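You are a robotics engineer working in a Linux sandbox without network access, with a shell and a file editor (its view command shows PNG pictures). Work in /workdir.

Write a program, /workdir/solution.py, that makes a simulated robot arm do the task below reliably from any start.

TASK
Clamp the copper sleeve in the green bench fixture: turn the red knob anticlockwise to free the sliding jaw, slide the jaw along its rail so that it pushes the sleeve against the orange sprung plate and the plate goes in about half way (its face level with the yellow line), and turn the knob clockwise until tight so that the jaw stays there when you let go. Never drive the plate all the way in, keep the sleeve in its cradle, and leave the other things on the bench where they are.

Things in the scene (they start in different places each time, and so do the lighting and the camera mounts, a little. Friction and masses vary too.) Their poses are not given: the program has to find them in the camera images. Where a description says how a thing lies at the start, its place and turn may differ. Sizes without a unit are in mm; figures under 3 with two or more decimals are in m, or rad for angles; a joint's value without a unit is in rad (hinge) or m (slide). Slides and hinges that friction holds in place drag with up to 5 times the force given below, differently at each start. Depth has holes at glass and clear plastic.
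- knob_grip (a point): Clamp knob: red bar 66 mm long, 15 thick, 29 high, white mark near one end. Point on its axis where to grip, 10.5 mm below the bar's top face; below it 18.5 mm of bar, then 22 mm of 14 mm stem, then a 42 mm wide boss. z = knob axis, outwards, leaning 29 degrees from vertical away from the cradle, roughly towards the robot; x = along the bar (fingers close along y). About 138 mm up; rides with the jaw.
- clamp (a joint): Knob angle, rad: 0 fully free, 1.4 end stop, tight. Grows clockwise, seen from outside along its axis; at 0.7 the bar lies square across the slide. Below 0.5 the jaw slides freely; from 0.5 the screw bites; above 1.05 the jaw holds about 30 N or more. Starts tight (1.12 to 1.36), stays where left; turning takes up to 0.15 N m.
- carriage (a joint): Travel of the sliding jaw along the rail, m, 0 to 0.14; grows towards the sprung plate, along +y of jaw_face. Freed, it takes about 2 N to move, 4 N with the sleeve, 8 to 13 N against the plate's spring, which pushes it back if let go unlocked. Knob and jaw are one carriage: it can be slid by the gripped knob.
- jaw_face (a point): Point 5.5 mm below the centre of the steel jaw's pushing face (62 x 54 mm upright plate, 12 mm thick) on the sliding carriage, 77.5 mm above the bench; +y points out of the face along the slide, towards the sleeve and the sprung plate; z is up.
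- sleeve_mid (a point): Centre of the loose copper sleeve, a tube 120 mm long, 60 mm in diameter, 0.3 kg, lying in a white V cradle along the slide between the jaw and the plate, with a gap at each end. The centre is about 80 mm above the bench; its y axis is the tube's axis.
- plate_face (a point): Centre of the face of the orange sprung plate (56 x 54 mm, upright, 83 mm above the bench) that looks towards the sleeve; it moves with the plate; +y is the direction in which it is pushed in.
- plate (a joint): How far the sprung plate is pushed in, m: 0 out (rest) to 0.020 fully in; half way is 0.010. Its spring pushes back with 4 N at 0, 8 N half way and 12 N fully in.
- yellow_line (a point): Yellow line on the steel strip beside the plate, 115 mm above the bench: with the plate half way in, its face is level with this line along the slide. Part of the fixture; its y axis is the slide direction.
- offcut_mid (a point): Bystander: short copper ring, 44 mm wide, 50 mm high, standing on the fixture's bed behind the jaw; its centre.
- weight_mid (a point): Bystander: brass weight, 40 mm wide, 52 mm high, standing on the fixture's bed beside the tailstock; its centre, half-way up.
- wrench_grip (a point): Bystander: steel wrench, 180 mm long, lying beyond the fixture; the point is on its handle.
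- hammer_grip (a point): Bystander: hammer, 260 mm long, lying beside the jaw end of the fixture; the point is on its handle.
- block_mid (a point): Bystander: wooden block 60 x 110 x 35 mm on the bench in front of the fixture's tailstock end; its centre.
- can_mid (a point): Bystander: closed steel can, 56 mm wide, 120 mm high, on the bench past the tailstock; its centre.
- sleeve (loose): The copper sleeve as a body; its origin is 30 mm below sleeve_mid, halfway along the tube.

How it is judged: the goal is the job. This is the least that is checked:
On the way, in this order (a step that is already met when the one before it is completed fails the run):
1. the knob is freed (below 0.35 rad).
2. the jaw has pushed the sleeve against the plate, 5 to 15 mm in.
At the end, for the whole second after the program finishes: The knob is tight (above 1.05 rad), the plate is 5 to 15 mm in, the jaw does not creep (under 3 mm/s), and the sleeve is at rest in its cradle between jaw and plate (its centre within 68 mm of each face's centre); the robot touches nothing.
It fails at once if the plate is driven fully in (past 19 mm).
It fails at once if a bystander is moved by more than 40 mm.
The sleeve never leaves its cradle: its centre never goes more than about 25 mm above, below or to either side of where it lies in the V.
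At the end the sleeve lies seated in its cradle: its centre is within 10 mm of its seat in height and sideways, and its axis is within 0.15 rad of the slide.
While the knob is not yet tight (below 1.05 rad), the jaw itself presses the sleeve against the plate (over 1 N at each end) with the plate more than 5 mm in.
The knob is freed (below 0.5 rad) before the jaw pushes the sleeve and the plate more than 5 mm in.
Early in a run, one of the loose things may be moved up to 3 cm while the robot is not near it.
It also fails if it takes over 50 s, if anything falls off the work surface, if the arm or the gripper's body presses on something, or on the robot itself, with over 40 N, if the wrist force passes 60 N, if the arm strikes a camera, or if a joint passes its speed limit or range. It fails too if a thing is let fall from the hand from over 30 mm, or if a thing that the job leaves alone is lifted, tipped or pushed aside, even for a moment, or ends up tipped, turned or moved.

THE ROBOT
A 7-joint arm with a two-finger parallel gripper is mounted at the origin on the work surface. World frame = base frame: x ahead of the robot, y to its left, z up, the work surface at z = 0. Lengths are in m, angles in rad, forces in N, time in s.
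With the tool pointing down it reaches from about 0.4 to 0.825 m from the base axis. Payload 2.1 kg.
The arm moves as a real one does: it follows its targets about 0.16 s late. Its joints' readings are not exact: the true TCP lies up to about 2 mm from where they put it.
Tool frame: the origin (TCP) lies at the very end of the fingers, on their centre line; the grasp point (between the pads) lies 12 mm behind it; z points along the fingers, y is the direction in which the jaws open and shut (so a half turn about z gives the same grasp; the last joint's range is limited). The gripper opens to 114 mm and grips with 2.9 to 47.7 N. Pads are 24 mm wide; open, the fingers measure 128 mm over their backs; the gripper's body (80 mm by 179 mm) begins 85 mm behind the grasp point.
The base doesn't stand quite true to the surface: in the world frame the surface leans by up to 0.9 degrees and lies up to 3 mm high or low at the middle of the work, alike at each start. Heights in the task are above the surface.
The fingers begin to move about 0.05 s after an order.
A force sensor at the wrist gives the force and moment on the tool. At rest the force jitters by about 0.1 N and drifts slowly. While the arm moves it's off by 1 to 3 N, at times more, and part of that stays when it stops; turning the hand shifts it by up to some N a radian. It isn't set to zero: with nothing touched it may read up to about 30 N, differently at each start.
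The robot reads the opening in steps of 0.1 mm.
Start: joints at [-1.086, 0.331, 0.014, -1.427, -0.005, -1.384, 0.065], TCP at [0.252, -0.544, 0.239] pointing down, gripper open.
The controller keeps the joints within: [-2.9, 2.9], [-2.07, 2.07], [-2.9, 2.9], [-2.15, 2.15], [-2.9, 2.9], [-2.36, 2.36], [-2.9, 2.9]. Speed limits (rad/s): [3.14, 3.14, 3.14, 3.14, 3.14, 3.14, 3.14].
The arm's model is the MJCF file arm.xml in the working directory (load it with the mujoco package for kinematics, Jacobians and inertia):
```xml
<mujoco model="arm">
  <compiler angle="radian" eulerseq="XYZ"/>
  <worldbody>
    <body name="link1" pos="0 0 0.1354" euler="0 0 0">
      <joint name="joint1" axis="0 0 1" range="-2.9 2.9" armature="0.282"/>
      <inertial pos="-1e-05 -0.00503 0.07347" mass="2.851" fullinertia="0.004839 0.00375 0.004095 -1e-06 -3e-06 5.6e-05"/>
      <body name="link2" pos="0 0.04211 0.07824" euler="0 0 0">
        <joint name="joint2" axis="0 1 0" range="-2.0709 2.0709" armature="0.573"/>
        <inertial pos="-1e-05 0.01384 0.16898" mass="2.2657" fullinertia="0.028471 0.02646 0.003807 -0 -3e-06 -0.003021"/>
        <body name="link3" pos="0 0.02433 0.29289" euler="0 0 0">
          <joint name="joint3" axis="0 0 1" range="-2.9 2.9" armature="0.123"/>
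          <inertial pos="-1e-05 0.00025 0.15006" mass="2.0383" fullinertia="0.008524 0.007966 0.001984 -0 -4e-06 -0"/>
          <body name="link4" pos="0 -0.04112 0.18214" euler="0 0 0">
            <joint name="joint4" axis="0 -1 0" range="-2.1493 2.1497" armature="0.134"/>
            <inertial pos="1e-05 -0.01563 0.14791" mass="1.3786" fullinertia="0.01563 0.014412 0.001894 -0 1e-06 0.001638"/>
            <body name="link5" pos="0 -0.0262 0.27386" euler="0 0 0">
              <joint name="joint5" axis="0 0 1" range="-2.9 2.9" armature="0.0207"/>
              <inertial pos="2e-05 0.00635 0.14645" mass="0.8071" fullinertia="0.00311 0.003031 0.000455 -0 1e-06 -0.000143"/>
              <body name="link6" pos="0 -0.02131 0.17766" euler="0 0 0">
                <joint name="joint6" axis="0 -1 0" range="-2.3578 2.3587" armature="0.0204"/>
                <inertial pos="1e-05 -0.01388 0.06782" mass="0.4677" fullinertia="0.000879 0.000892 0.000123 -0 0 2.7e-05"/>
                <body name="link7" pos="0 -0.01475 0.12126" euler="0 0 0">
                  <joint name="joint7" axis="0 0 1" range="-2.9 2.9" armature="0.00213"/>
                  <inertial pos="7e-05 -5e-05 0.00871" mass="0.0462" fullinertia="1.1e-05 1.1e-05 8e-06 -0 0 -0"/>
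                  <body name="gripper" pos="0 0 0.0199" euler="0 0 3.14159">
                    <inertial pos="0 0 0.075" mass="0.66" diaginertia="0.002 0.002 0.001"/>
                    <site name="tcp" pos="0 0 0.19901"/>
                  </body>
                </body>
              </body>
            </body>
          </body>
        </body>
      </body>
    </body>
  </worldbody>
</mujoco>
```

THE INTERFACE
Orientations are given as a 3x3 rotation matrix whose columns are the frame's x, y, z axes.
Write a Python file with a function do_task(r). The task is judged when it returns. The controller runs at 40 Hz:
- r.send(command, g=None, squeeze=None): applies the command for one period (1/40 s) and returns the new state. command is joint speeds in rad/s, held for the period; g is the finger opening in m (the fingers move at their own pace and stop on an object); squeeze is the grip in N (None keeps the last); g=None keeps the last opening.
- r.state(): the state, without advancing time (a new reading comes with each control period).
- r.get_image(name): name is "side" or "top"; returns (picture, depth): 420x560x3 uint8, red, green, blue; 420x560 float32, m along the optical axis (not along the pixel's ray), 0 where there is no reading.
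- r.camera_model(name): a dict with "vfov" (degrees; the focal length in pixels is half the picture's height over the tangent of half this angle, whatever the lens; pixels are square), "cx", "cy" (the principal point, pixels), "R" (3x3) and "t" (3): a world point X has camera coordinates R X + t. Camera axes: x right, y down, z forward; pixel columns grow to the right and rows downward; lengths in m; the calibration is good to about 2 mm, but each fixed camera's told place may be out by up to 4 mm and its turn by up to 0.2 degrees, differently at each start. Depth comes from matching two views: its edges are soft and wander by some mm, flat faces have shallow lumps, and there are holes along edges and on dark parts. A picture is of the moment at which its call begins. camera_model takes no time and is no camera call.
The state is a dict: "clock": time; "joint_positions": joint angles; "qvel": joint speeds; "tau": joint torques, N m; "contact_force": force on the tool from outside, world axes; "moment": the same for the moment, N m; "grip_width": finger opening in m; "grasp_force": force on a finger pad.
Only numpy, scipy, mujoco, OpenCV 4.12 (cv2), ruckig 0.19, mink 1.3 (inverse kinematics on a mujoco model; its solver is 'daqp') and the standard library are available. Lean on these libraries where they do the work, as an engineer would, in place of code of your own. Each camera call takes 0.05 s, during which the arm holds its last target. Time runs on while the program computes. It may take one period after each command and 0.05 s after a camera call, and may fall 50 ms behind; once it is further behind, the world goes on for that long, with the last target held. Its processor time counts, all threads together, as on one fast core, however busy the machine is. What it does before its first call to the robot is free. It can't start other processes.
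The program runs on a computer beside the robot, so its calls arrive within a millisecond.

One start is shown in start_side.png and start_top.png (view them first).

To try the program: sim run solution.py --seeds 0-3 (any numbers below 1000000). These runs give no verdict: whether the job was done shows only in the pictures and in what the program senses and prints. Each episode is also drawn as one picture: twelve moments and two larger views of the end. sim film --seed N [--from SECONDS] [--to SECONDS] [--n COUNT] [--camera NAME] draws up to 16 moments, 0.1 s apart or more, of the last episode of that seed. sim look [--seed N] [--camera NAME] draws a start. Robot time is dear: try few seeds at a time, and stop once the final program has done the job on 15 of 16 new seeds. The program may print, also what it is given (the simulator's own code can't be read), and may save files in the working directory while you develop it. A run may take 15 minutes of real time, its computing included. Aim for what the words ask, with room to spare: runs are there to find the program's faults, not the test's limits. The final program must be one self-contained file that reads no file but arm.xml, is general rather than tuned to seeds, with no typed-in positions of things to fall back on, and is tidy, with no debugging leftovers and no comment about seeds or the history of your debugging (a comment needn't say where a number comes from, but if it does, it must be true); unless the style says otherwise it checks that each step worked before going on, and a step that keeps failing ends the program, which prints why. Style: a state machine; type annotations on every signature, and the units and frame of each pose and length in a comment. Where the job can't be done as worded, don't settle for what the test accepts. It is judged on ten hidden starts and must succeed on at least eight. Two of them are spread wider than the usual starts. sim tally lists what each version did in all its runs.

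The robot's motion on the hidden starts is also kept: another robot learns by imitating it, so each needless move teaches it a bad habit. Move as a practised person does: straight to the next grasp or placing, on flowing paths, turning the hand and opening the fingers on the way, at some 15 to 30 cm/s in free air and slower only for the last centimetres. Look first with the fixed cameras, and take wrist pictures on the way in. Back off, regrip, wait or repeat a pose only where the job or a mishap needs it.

View /workdir/start_side.png

View /workdir/start_top.png

```bash
cd /workdir; ls -la; cat arm.xml | head -5; sim --help; sim run --help; sim look --help; sim film --help; nproc; python -V; python -c "import matplotlib"
```

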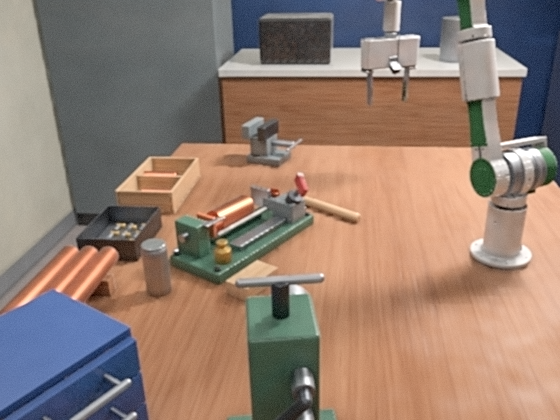

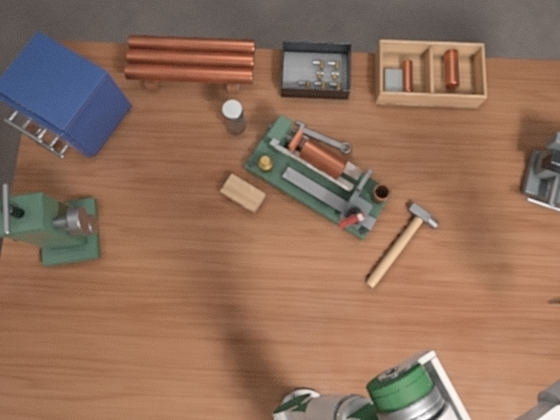

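```text
total 684
drwxr-xr-x  3 agent agent   4096 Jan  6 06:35 .
drwxr-xr-x 23 root  root    4096 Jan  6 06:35 ..
-rw-r--r--  1 agent agent   2408 Jan  1  1970 arm.xml
drwxr-xr-x  2 agent agent   4096 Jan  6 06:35 pics
-rw-r--r--  1 agent agent 357731 Jan  1  1970 start_side.png
-rw-r--r--  1 agent agent 320928 Jan  1  1970 start_top.png
<mujoco model="arm">
  <compiler angle="radian" eulerseq="XYZ"/>
  <worldbody>
    <body name="link1" pos="0 0 0.1354" euler="0 0 0">
      <joint name="joint1" axis="0 0 1" range="-2.9 2.9" armature="0.282"/>
usage: sim [-h] {run,look,film,tally} ...

positional arguments:
  {run,look,film,tally}

options:
  -h, --help            show this help message and exit
usage: sim run [-h] [--seeds SEEDS] [--film] program

positional arguments:
  program

options:
  -h, --help     show this help message and exit
  --seeds SEEDS
  --film
usage: sim look [-h] [--seed SEED] [--camera CAMERA]

options:
  -h, --help       show this help message and exit
  --seed SEED
  --camera CAMERA
usage: sim film [-h] [--seed SEED] [--from START] [--to STOP] [--n N]
                [--camera CAMERA]

options:
  -h, --help       show this help message and exit
  --seed SEED
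  --from START
  --to STOP
  --n N
  --camera CAMERA
4
Python 3.13.15
Traceback (most recent call last):
  File "<string>", line 1, in <module>
    import matplotlib
ModuleNotFoundError: No module named 'matplotlib'
```

```bash
cd /workdir; sim look --seed 1; ls pics; cat > grab.py <<'E'
import numpy as np, pickle, os, time
def do_task(r):
    d={}
    for n in ("side","top"):
        d[n]=[r.get_image(n) for _ in range(4)]
        d[n+"_m"]=r.camera_model(n)
    d["s"]=r.state()
    os.makedirs("data",exist_ok=True)
    i=int(time.time()*1000)
    pickle.dump(d,open(f"data/{i}.pkl","wb"))
    print(i,d["s"],d["side_m"],d["top_m"])
E
sim run grab.py --seeds 0-1; ls data pics; sim tally
```

```text
picture: /workdir/pics/look_1.png
look_1.png
seed 0: ran (1.7 s)
  peaks (forces smoothed over 0.04 s; joint_speed as a share of its limit): {'wrist_N': 0.25, 'joint_speed': 0.01}
  printed:
    1799217334539 {'clock': 0.4, 'joint_positions': array([-1.08444587e+00,  3.30589576e-01,  1.72979271e-02, -1.43147371e+00,
           -5.97378738e-05, -1.38364451e+00,  6.63523275e-02]), 'qvel': array([-0.00174489,  0.0002641 ,  0.00120084, -0.00119997, -0.0036749 ,
           -0.00691222, -0.00496266]), 'tau': array([-2.40892001e-01, -2.36534569e+01, -1.02382969e+00,  1.00769255e+01,
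           -4.33471802e-01, -2.36008800e-01,  2.12801542e-02]), 'contact_force': array([  3.47358903,   6.82691845, -11.53100722]), 'moment': array([ 0.20182882, -0.00211647,  0.05399683]), 'grasp_force': 0.0, 'grip_width': 0.11351599999999999} {'vfov': 40.804793707238, 'cx': 281.2835575812592, 'cy': 210.47305645407332, 'R': array([[-0.98898588, -0.14742872,  0.01310318],
           [-0.07589152,  0.42910205, -0.90006217],
           [ 0.12707241, -0.8911432 , -0.43556446]]), 't': array([0.51902576, 0.10705754, 1.35006228])} {'vfov': 49.58817754432282, 'cx': 279.2805479338027, 'cy': 208.59311493858814, 'R': array([[-0.02328311, -0.99958538, -0.01693986],
           [-0.97571424,  0.02641217, -0.21744914],
           [ 0.2178064 ,  0.01146557, -0.97592465]]), 't': array([0.06747123, 0.52362458, 1.1403115 ])}
seed 1: ran (1.7 s)
  peaks (forces smoothed over 0.04 s; joint_speed as a share of its limit): {'wrist_N': 0.25, 'joint_speed': 0.01}
  printed:
    1799217333756 {'clock': 0.4, 'joint_positions': array([-1.08444694e+00,  3.30590543e-01,  1.72965282e-02, -1.43147496e+00,
           -6.15089986e-05, -1.38364588e+00,  6.63567836e-02]), 'qvel': array([-0.00172463, -0.00137964,  0.00020094, -0.00026214, -0.00100725,
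           -0.00505788, -0.00275472]), 'tau': array([-2.44419145e-01, -2.36484843e+01, -1.00852657e+00,  1.00863809e+01,
           -4.24020352e-01, -2.55211097e-01,  1.10984055e-02]), 'contact_force': array([ 1.2342901 , -6.60165923, -3.05926725]), 'moment': array([0.02364271, 0.00545644, 0.00771233]), 'grasp_force': 0.0, 'grip_width': 0.11351599999999999} {'vfov': 40.804793707238, 'cx': 281.2835575812592, 'cy': 210.47305645407332, 'R': array([[-0.99171403, -0.12615934, -0.02423037],
           [-0.03438276,  0.4423944 , -0.89616127],
           [ 0.12377849, -0.88790259, -0.44306644]]), 't': array([0.52068906, 0.080034  , 1.37145899])} {'vfov': 49.58817754432282, 'cx': 279.2805479338027, 'cy': 208.59311493858814, 'R': array([[-0.03922412, -0.99895896, -0.02329094],
           [-0.97351929,  0.04345801, -0.22443616],
           [ 0.22521469,  0.01387087, -0.97421042]]), 't': array([0.0888658 , 0.52096601, 1.16159557])}
2 run
data:
1799217333756.pkl
1799217334539.pkl

pics:
look_1.png
version 1, grab.py: 2 runs, on seeds 0-1; peak wrist force 0 N, highest fall 0 mm, largest shift of a thing to be left alone 0 mm
The program as it stands hasn't run.
```

View /workdir/pics/look_1.png

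```bash
cd /workdir; sed -i 's/print(i.*/print(i)/' grab.py; sim run grab.py --seeds 2-11 | grep -v peaks; sim look --seed 1 --camera top; sim look --seed 1 --camera foo; ls pics
```

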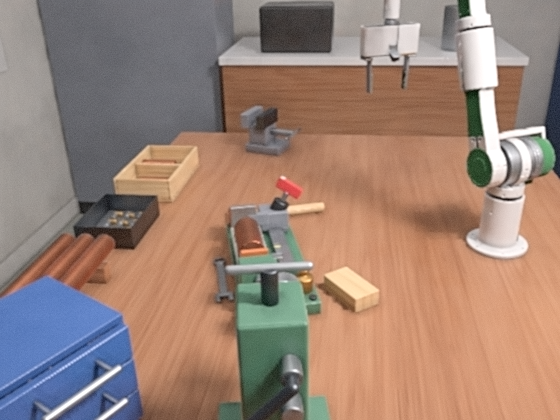

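```text
seed 2: ran (1.7 s)
  printed:
    1799217353207
seed 3: ran (1.7 s)
  printed:
    1799217353206
seed 4: ran (1.7 s)
  printed:
    1799217353227
seed 5: ran (1.7 s)
  printed:
    1799217353119
seed 6: ran (1.7 s)
  printed:
    1799217363194
seed 7: ran (1.7 s)
  printed:
    1799217363786
seed 8: ran (1.7 s)
  printed:
    1799217364144
seed 9: ran (1.7 s)
  printed:
    1799217364068
seed 10: ran (1.7 s)
  printed:
    1799217370879
seed 11: ran (1.7 s)
  printed:
    1799217370917
10 run
picture: /workdir/pics/look_2.png
look_1.png
look_2.png
refused: cameras: side, top
```

```bash
cd /workdir; cat > v.py <<'E'
import pickle,glob,cv2,numpy as np
F=sorted(glob.glob('data/*.pkl'))
def proj(m,X):
    f=210/np.tan(np.radians(m['vfov'])/2); c=(m['R']@np.asarray(X).T).T+m['t']
    return np.stack([f*c[...,0]/c[...,2]+m['cx'],f*c[...,1]/c[...,2]+m['cy']],-1)
def cloud(m,d):
    f=210/np.tan(np.radians(m['vfov'])/2); v,u=np.mgrid[:420,:560]
    c=np.stack([(u-m['cx'])/f*d,(v-m['cy'])/f*d,d],-1)
    return (c-m['t'])@m['R']
if __name__=="__main__":
  for n in('top','side'):
    T=[]
    for f in F:
        d=pickle.load(open(f,'rb')); im=np.mean([x[0] for x in d[n]],0).astype(np.uint8)
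        u,v=proj(d[n+'_m'],[0.6,0,0.05]).astype(int)
        T.append(cv2.resize(im[v-100:v+100,u-120:u+120,::-1],None,fx=2,fy=2,interpolation=cv2.INTER_CUBIC))
    cv2.imwrite(f'pics/m_{n}.png',np.vstack([np.hstack(T[i:i+4]) for i in(0,4,8)]))
E
python v.py
```

View /workdir/pics/m_top.png

View /workdir/pics/m_side.png

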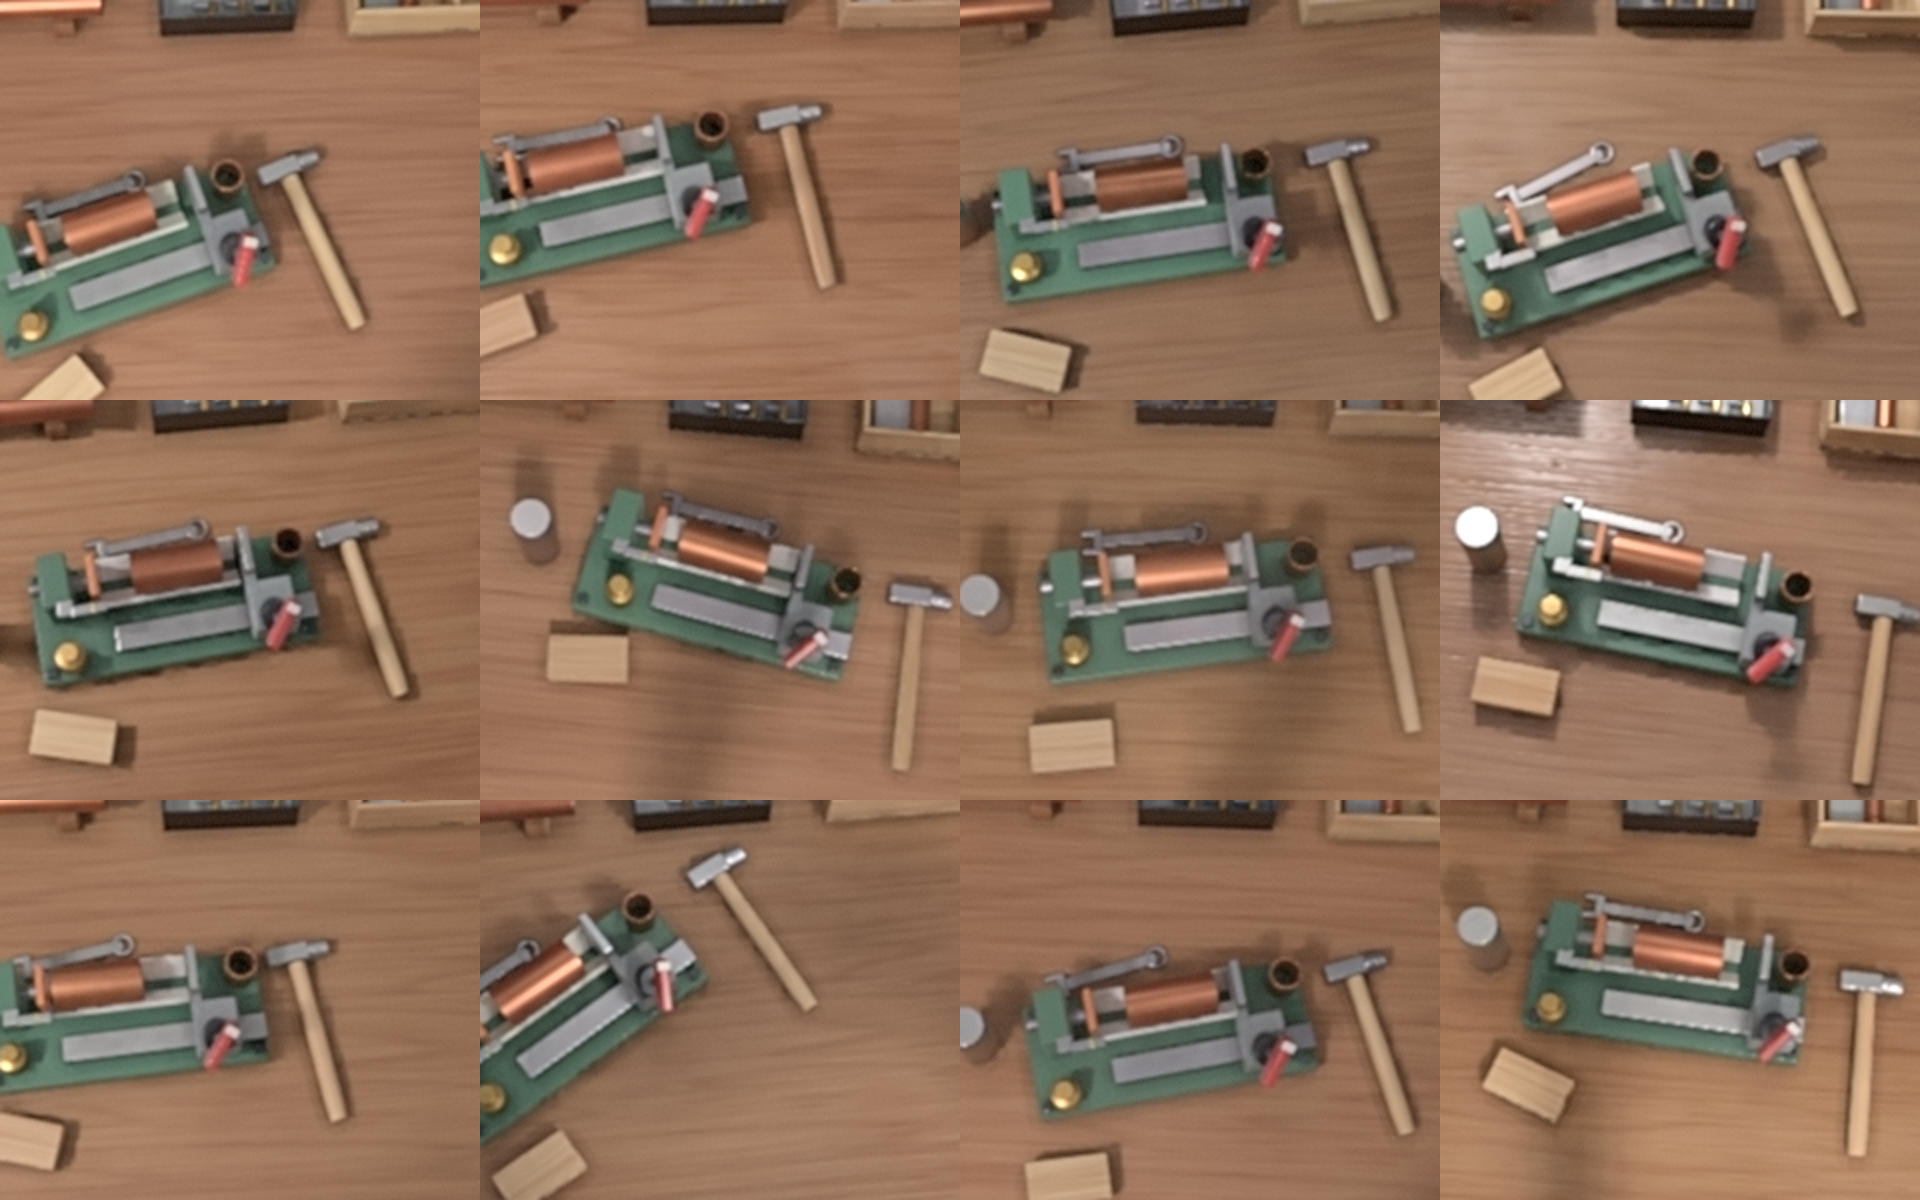

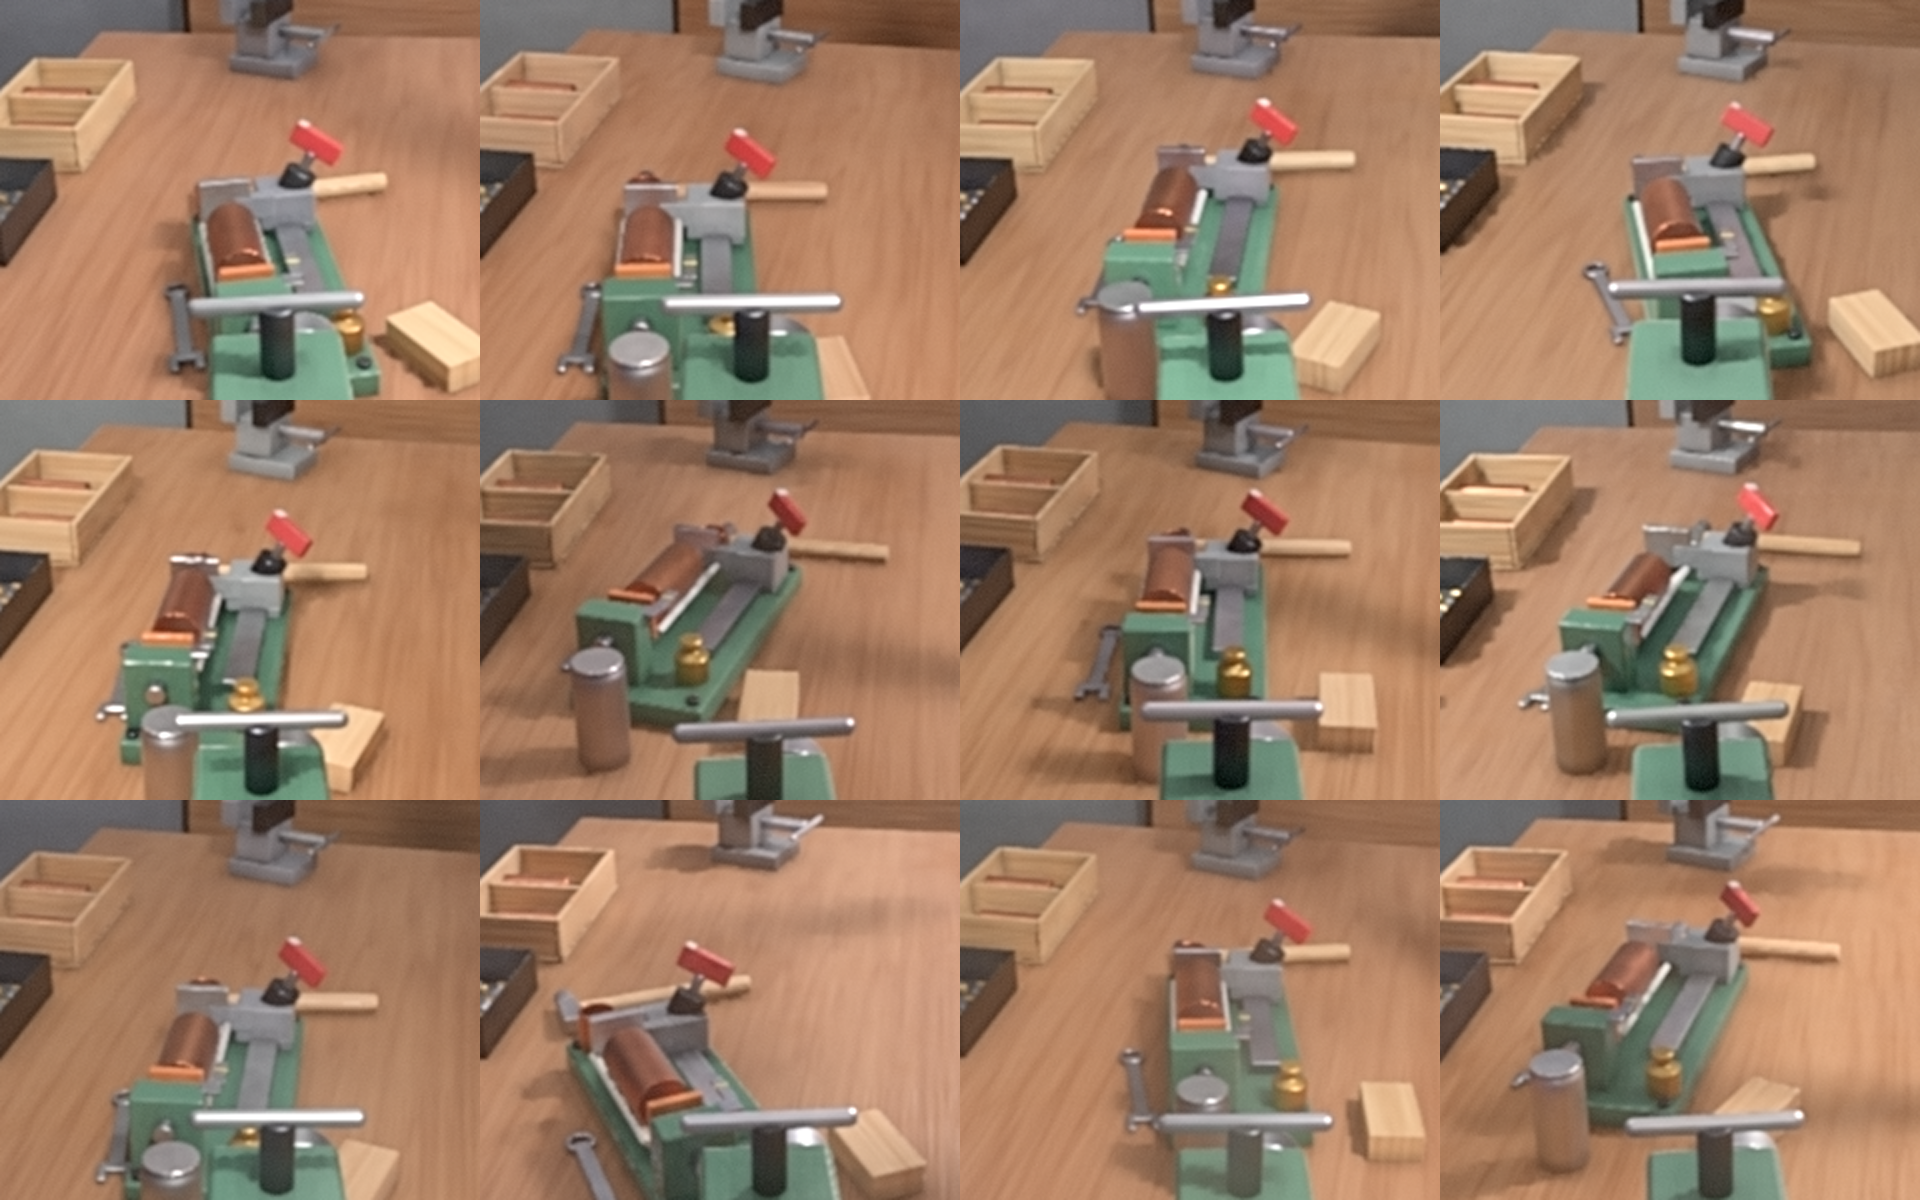

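```bash
cd /workdir; cat > v2.py <<'E'
from v import *
def load(f,n):
    d=pickle.load(open(f,'rb')); im=np.mean([x[0] for x in d[n]],0).astype(np.uint8)
    D=np.array([x[1] for x in d[n]]); c=(D>0).sum(0); D=D.sum(0)/np.maximum(c,1)
    return im,D,d[n+'_m'],d
def frame(f):
    im,D,m,d=load(f,'top'); P=cloud(m,D); h=cv2.cvtColor(im,cv2.COLOR_RGB2HSV)
    g=(h[...,0]>50)&(h[...,0]<95)&(h[...,1]>50)&(D>0)&(P[...,2]<0.13)&(P[...,0]>0.3)&(abs(P[...,1])<0.5)
    n,l,s,_=cv2.connectedComponentsWithStats(cv2.dilate(g.astype(np.uint8),np.ones((7,7))))
    g&=l==1+s[1:,4].argmax()
    (c,wh,a)=cv2.minAreaRect(P[g][:,:2].astype(np.float32))
    a=np.radians(a)+(np.pi/2 if wh[1]>wh[0] else 0); y=np.array([np.cos(a),np.sin(a),0]); y*=np.sign(y[1])
    print(f,np.round(c,3),np.round(sorted(wh),3),np.degrees(np.arctan2(-y[0],y[1])).round(1),np.median(P[g][:,2]).round(4), [np.std([x[1][200,280] for x in d['top']])])
    return np.array([*c,0]),np.stack([np.cross(y,[0,0,1]),y,[0,0,1]],1)
def rect(im,m,o,R,z,s=0.0005):
    X,Y=np.meshgrid(np.arange(.16,-.16,-s),np.arange(.25,-.25,-s),indexing='ij')
    p=proj(m,(np.stack([X,Y,X*0+z],-1)@R.T+o).reshape(-1,3)).reshape(*X.shape,2).astype(np.float32)
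    return cv2.remap(im,p[...,0],p[...,1],cv2.INTER_CUBIC)
if __name__=="__main__":
  T=[]
  for i,f in enumerate(F):
    o,R=frame(f); im,D,m,d=load(f,'top')
    if i in (0,5,7):
        Z=cloud(m,D)[...,2]; zc=cv2.applyColorMap(np.clip(Z/0.17*255,0,255).astype(np.uint8),cv2.COLORMAP_TURBO); zc[D==0]=0
        T.append(np.hstack([rect(im[...,::-1].copy(),m,o,R,.11),rect(zc,m,o,R,.11)]))
  cv2.imwrite('pics/a.png',np.vstack(T))
E
python v2.py
```

View /workdir/pics/a.png

```text
data/1799217333756.pkl [0.523 0.203] [0.146 0.3  ] 17.0 0.0286 [np.float32(0.0016112935)]
data/1799217334539.pkl [0.602 0.215] [0.144 0.278] 12.1 0.0349 [np.float32(0.007019428)]
data/1799217353119.pkl [0.58 0.12] [0.15  0.322] 2.0 0.0305 [np.float32(0.0018290622)]
data/1799217353206.pkl [0.527 0.124] [0.145 0.293] 24.7 0.0317 [np.float32(0.001888695)]
data/1799217353207.pkl [0.582 0.13 ] [0.124 0.286] -8.8 0.0361 [np.float32(0.0037809657)]
data/1799217353227.pkl [0.626 0.052] [0.146 0.282] -15.1 0.0212 [np.float32(0.0021809442)]
data/1799217363194.pkl [0.597 0.186] [0.037 0.082] 69.2 0.1116 [np.float32(0.002771772)]
data/1799217363786.pkl [ 0.54  -0.002] [0.012 0.156] -5.3 0.0317 [np.float32(0.0024575717)]
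data/1799217364068.pkl [0.58  0.211] [0.14 0.28] 4.2 0.037 [np.float32(0.0037091384)]
data/1799217364144.pkl [0.583 0.262] [0.146 0.278] 31.6 0.0295 [np.float32(0.0011303083)]
data/1799217370879.pkl [0.496 0.09 ] [0.056 0.273] -5.6 0.0234 [np.float32(0.0037152553)]
data/1799217370917.pkl [0.594 0.066] [0.124 0.298] -23.8 0.0269 [np.float32(0.0011652744)]
```

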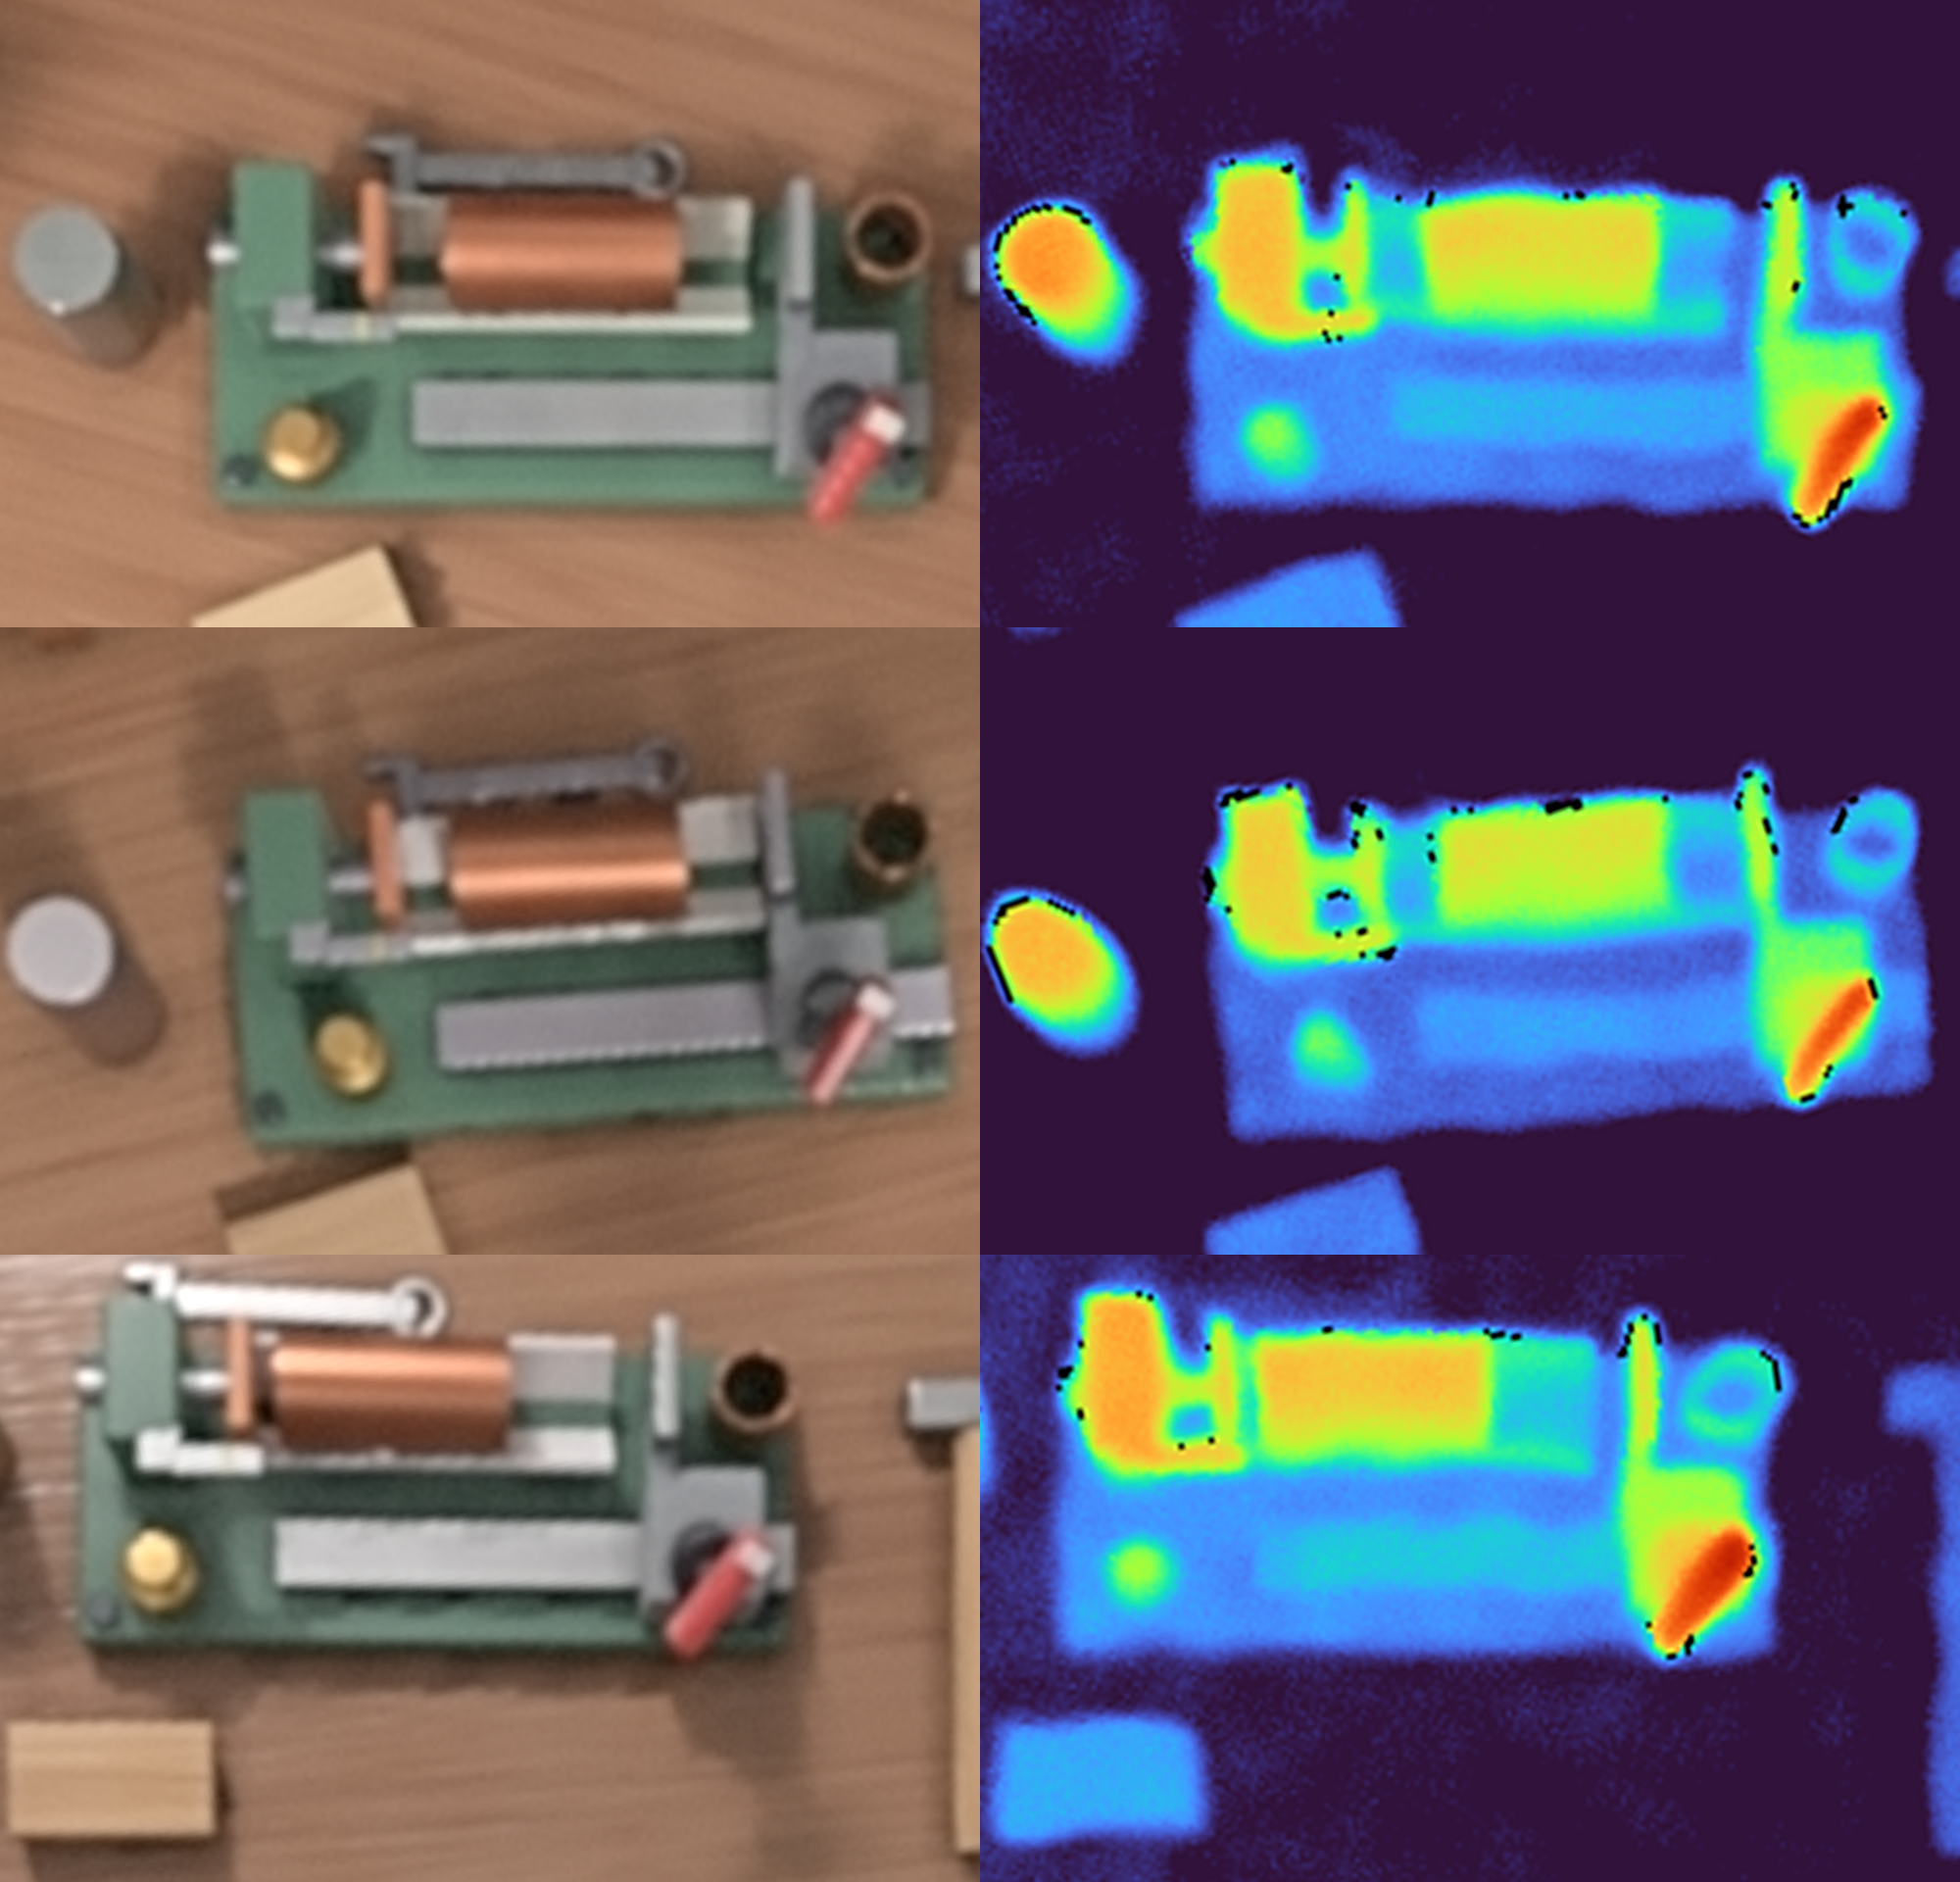

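```bash
cd /workdir; cat > v3.py <<'E'
from v2 import *
T=[[],[],[],[]]
for f in F:
    for k,n in enumerate(('top','side')):
        im,D,m,d=load(f,n); im=d[n][0][0]; a=im.astype(np.float32)+1
        red=(a[...,0]-2*a[...,1]+a[...,2])/a.sum(-1)
        P=cloud(m,D)
        ok=(red>0.2)&(P[...,2]>.1)&(P[...,2]<.2)&(D>0)
        nn,l,s,c=cv2.connectedComponentsWithStats(ok.astype(np.uint8)); j=1+s[1:,4].argmax(); u,v=c[j].astype(int)
        pts=P[(D>0)&(abs(P[...,2])<.02)&(P[...,0]>.2)&(P[...,0]<.8)&(abs(P[...,1])<.5)]
        for _ in range(4):
            A=np.c_[pts[:,0]-.55,pts[:,1],np.ones(len(pts))]; w=np.linalg.lstsq(A,pts[:,2],rcond=None)[0]; e=A@w-pts[:,2]; pts=pts[abs(e)<2.5*e.std()]
        print(n,sorted(s[1:,4])[::-1][:3],P[l==j].mean(0).round(4),w.round(4),e.std().round(4),end=' | ')
        T[2*k].append(cv2.resize(im[v-20:v+20,u-20:u+20,::-1],None,fx=8,fy=8,interpolation=cv2.INTER_NEAREST))
        T[2*k+1].append(cv2.resize(cv2.applyColorMap(np.clip(red[v-20:v+20,u-20:u+20]*400+40,0,255).astype(np.uint8),cv2.COLORMAP_TURBO),None,fx=8,fy=8,interpolation=cv2.INTER_NEAREST))
    print()
cv2.imwrite('pics/a.png',np.vstack([np.hstack(t[:6]) for t in T]+[np.hstack(t[6:]) for t in T[:2]]))
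E
python v3.py
```

View /workdir/pics/a.png

```text
top [np.int32(86)] [0.4945 0.0052 0.1314] [ 0.0006  0.0185 -0.0078] 0.002 | side [np.int32(198), np.int32(1)] [ 0.5024 -0.0136  0.1247] [ 0.0013  0.0149 -0.0081] 0.0023 | 
top [np.int32(83), np.int32(5)] [0.5595 0.032  0.133 ] [0.002  0.0162 0.    ] 0.0019 | side [np.int32(243), np.int32(1), np.int32(1)] [0.5617 0.0188 0.1248] [-0.0009  0.0154 -0.0068] 0.0021 | 
top [np.int32(99), np.int32(2), np.int32(2)] [ 0.5085 -0.0654  0.1328] [ 0.0007  0.0154 -0.0028] 0.0019 | side [np.int32(197), np.int32(1)] [ 0.5161 -0.0798  0.1251] [ 0.0026  0.0161 -0.0015] 0.0022 | 
top [np.int32(132)] [ 0.523  -0.0573  0.1272] [ 0.0015  0.0127 -0.0001] 0.002 | side [np.int32(169), np.int32(7), np.int32(2)] [ 0.5277 -0.067   0.1327] [0.0035 0.0123 0.0021] 0.0021 | 
top [np.int32(79), np.int32(3), np.int32(1)] [ 0.5345 -0.0409  0.1382] [0.0047 0.0152 0.0029] 0.002 | side [np.int32(164)] [ 0.5448 -0.0545  0.1218] [ 0.0053  0.0156 -0.0099] 0.0023 | 
top [np.int32(25)] [ 0.5296 -0.1037  0.1246] [ 0.0009  0.0141 -0.0106] 0.002 | side [np.int32(153)] [ 0.5304 -0.1135  0.122 ] [ 0.0009  0.0152 -0.0088] 0.0021 | 
top [np.int32(68)] [ 0.5322 -0.1004  0.1357] [ 0.0013  0.0115 -0.0047] 0.002 | side [np.int32(159), np.int32(1), np.int32(1)] [ 0.5369 -0.1093  0.1271] [0.0038 0.0142 0.    ] 0.0021 | 
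top [np.int32(147)] [ 0.5075 -0.1093  0.1328] [0.0047 0.0138 0.0007] 0.002 | side [np.int32(148), np.int32(1), np.int32(1)] [ 0.517  -0.1213  0.1253] [ 0.0027  0.0144 -0.0072] 0.0021 | 
top [np.int32(52)] [0.5127 0.0314 0.1418] [0.002  0.0146 0.0018] 0.002 | side [np.int32(191)] [0.5215 0.0269 0.1217] [-0.0012  0.017  -0.0109] 0.002 | 
top [np.int32(31), np.int32(1)] [0.6079 0.0811 0.1279] [ 0.0007  0.0153 -0.0061] 0.0019 | side [np.int32(218), np.int32(2), np.int32(1)] [0.6063 0.0657 0.1312] [ 0.0008  0.0127 -0.0034] 0.0022 | 
top [np.int32(92)] [ 0.5002 -0.0915  0.1276] [ 0.0005  0.0171 -0.0082] 0.0021 | side [np.int32(168)] [ 0.5054 -0.0951  0.1245] [ 0.0006  0.019  -0.0057] 0.0022 | 
top [np.int32(34)] [ 0.5335 -0.1163  0.1362] [-0.0004  0.014  -0.0055] 0.0021 | side [np.int32(115), np.int32(1), np.int32(1)] [ 0.5426 -0.1273  0.129 ] [ 0.0003  0.0164 -0.0015] 0.002 |
```

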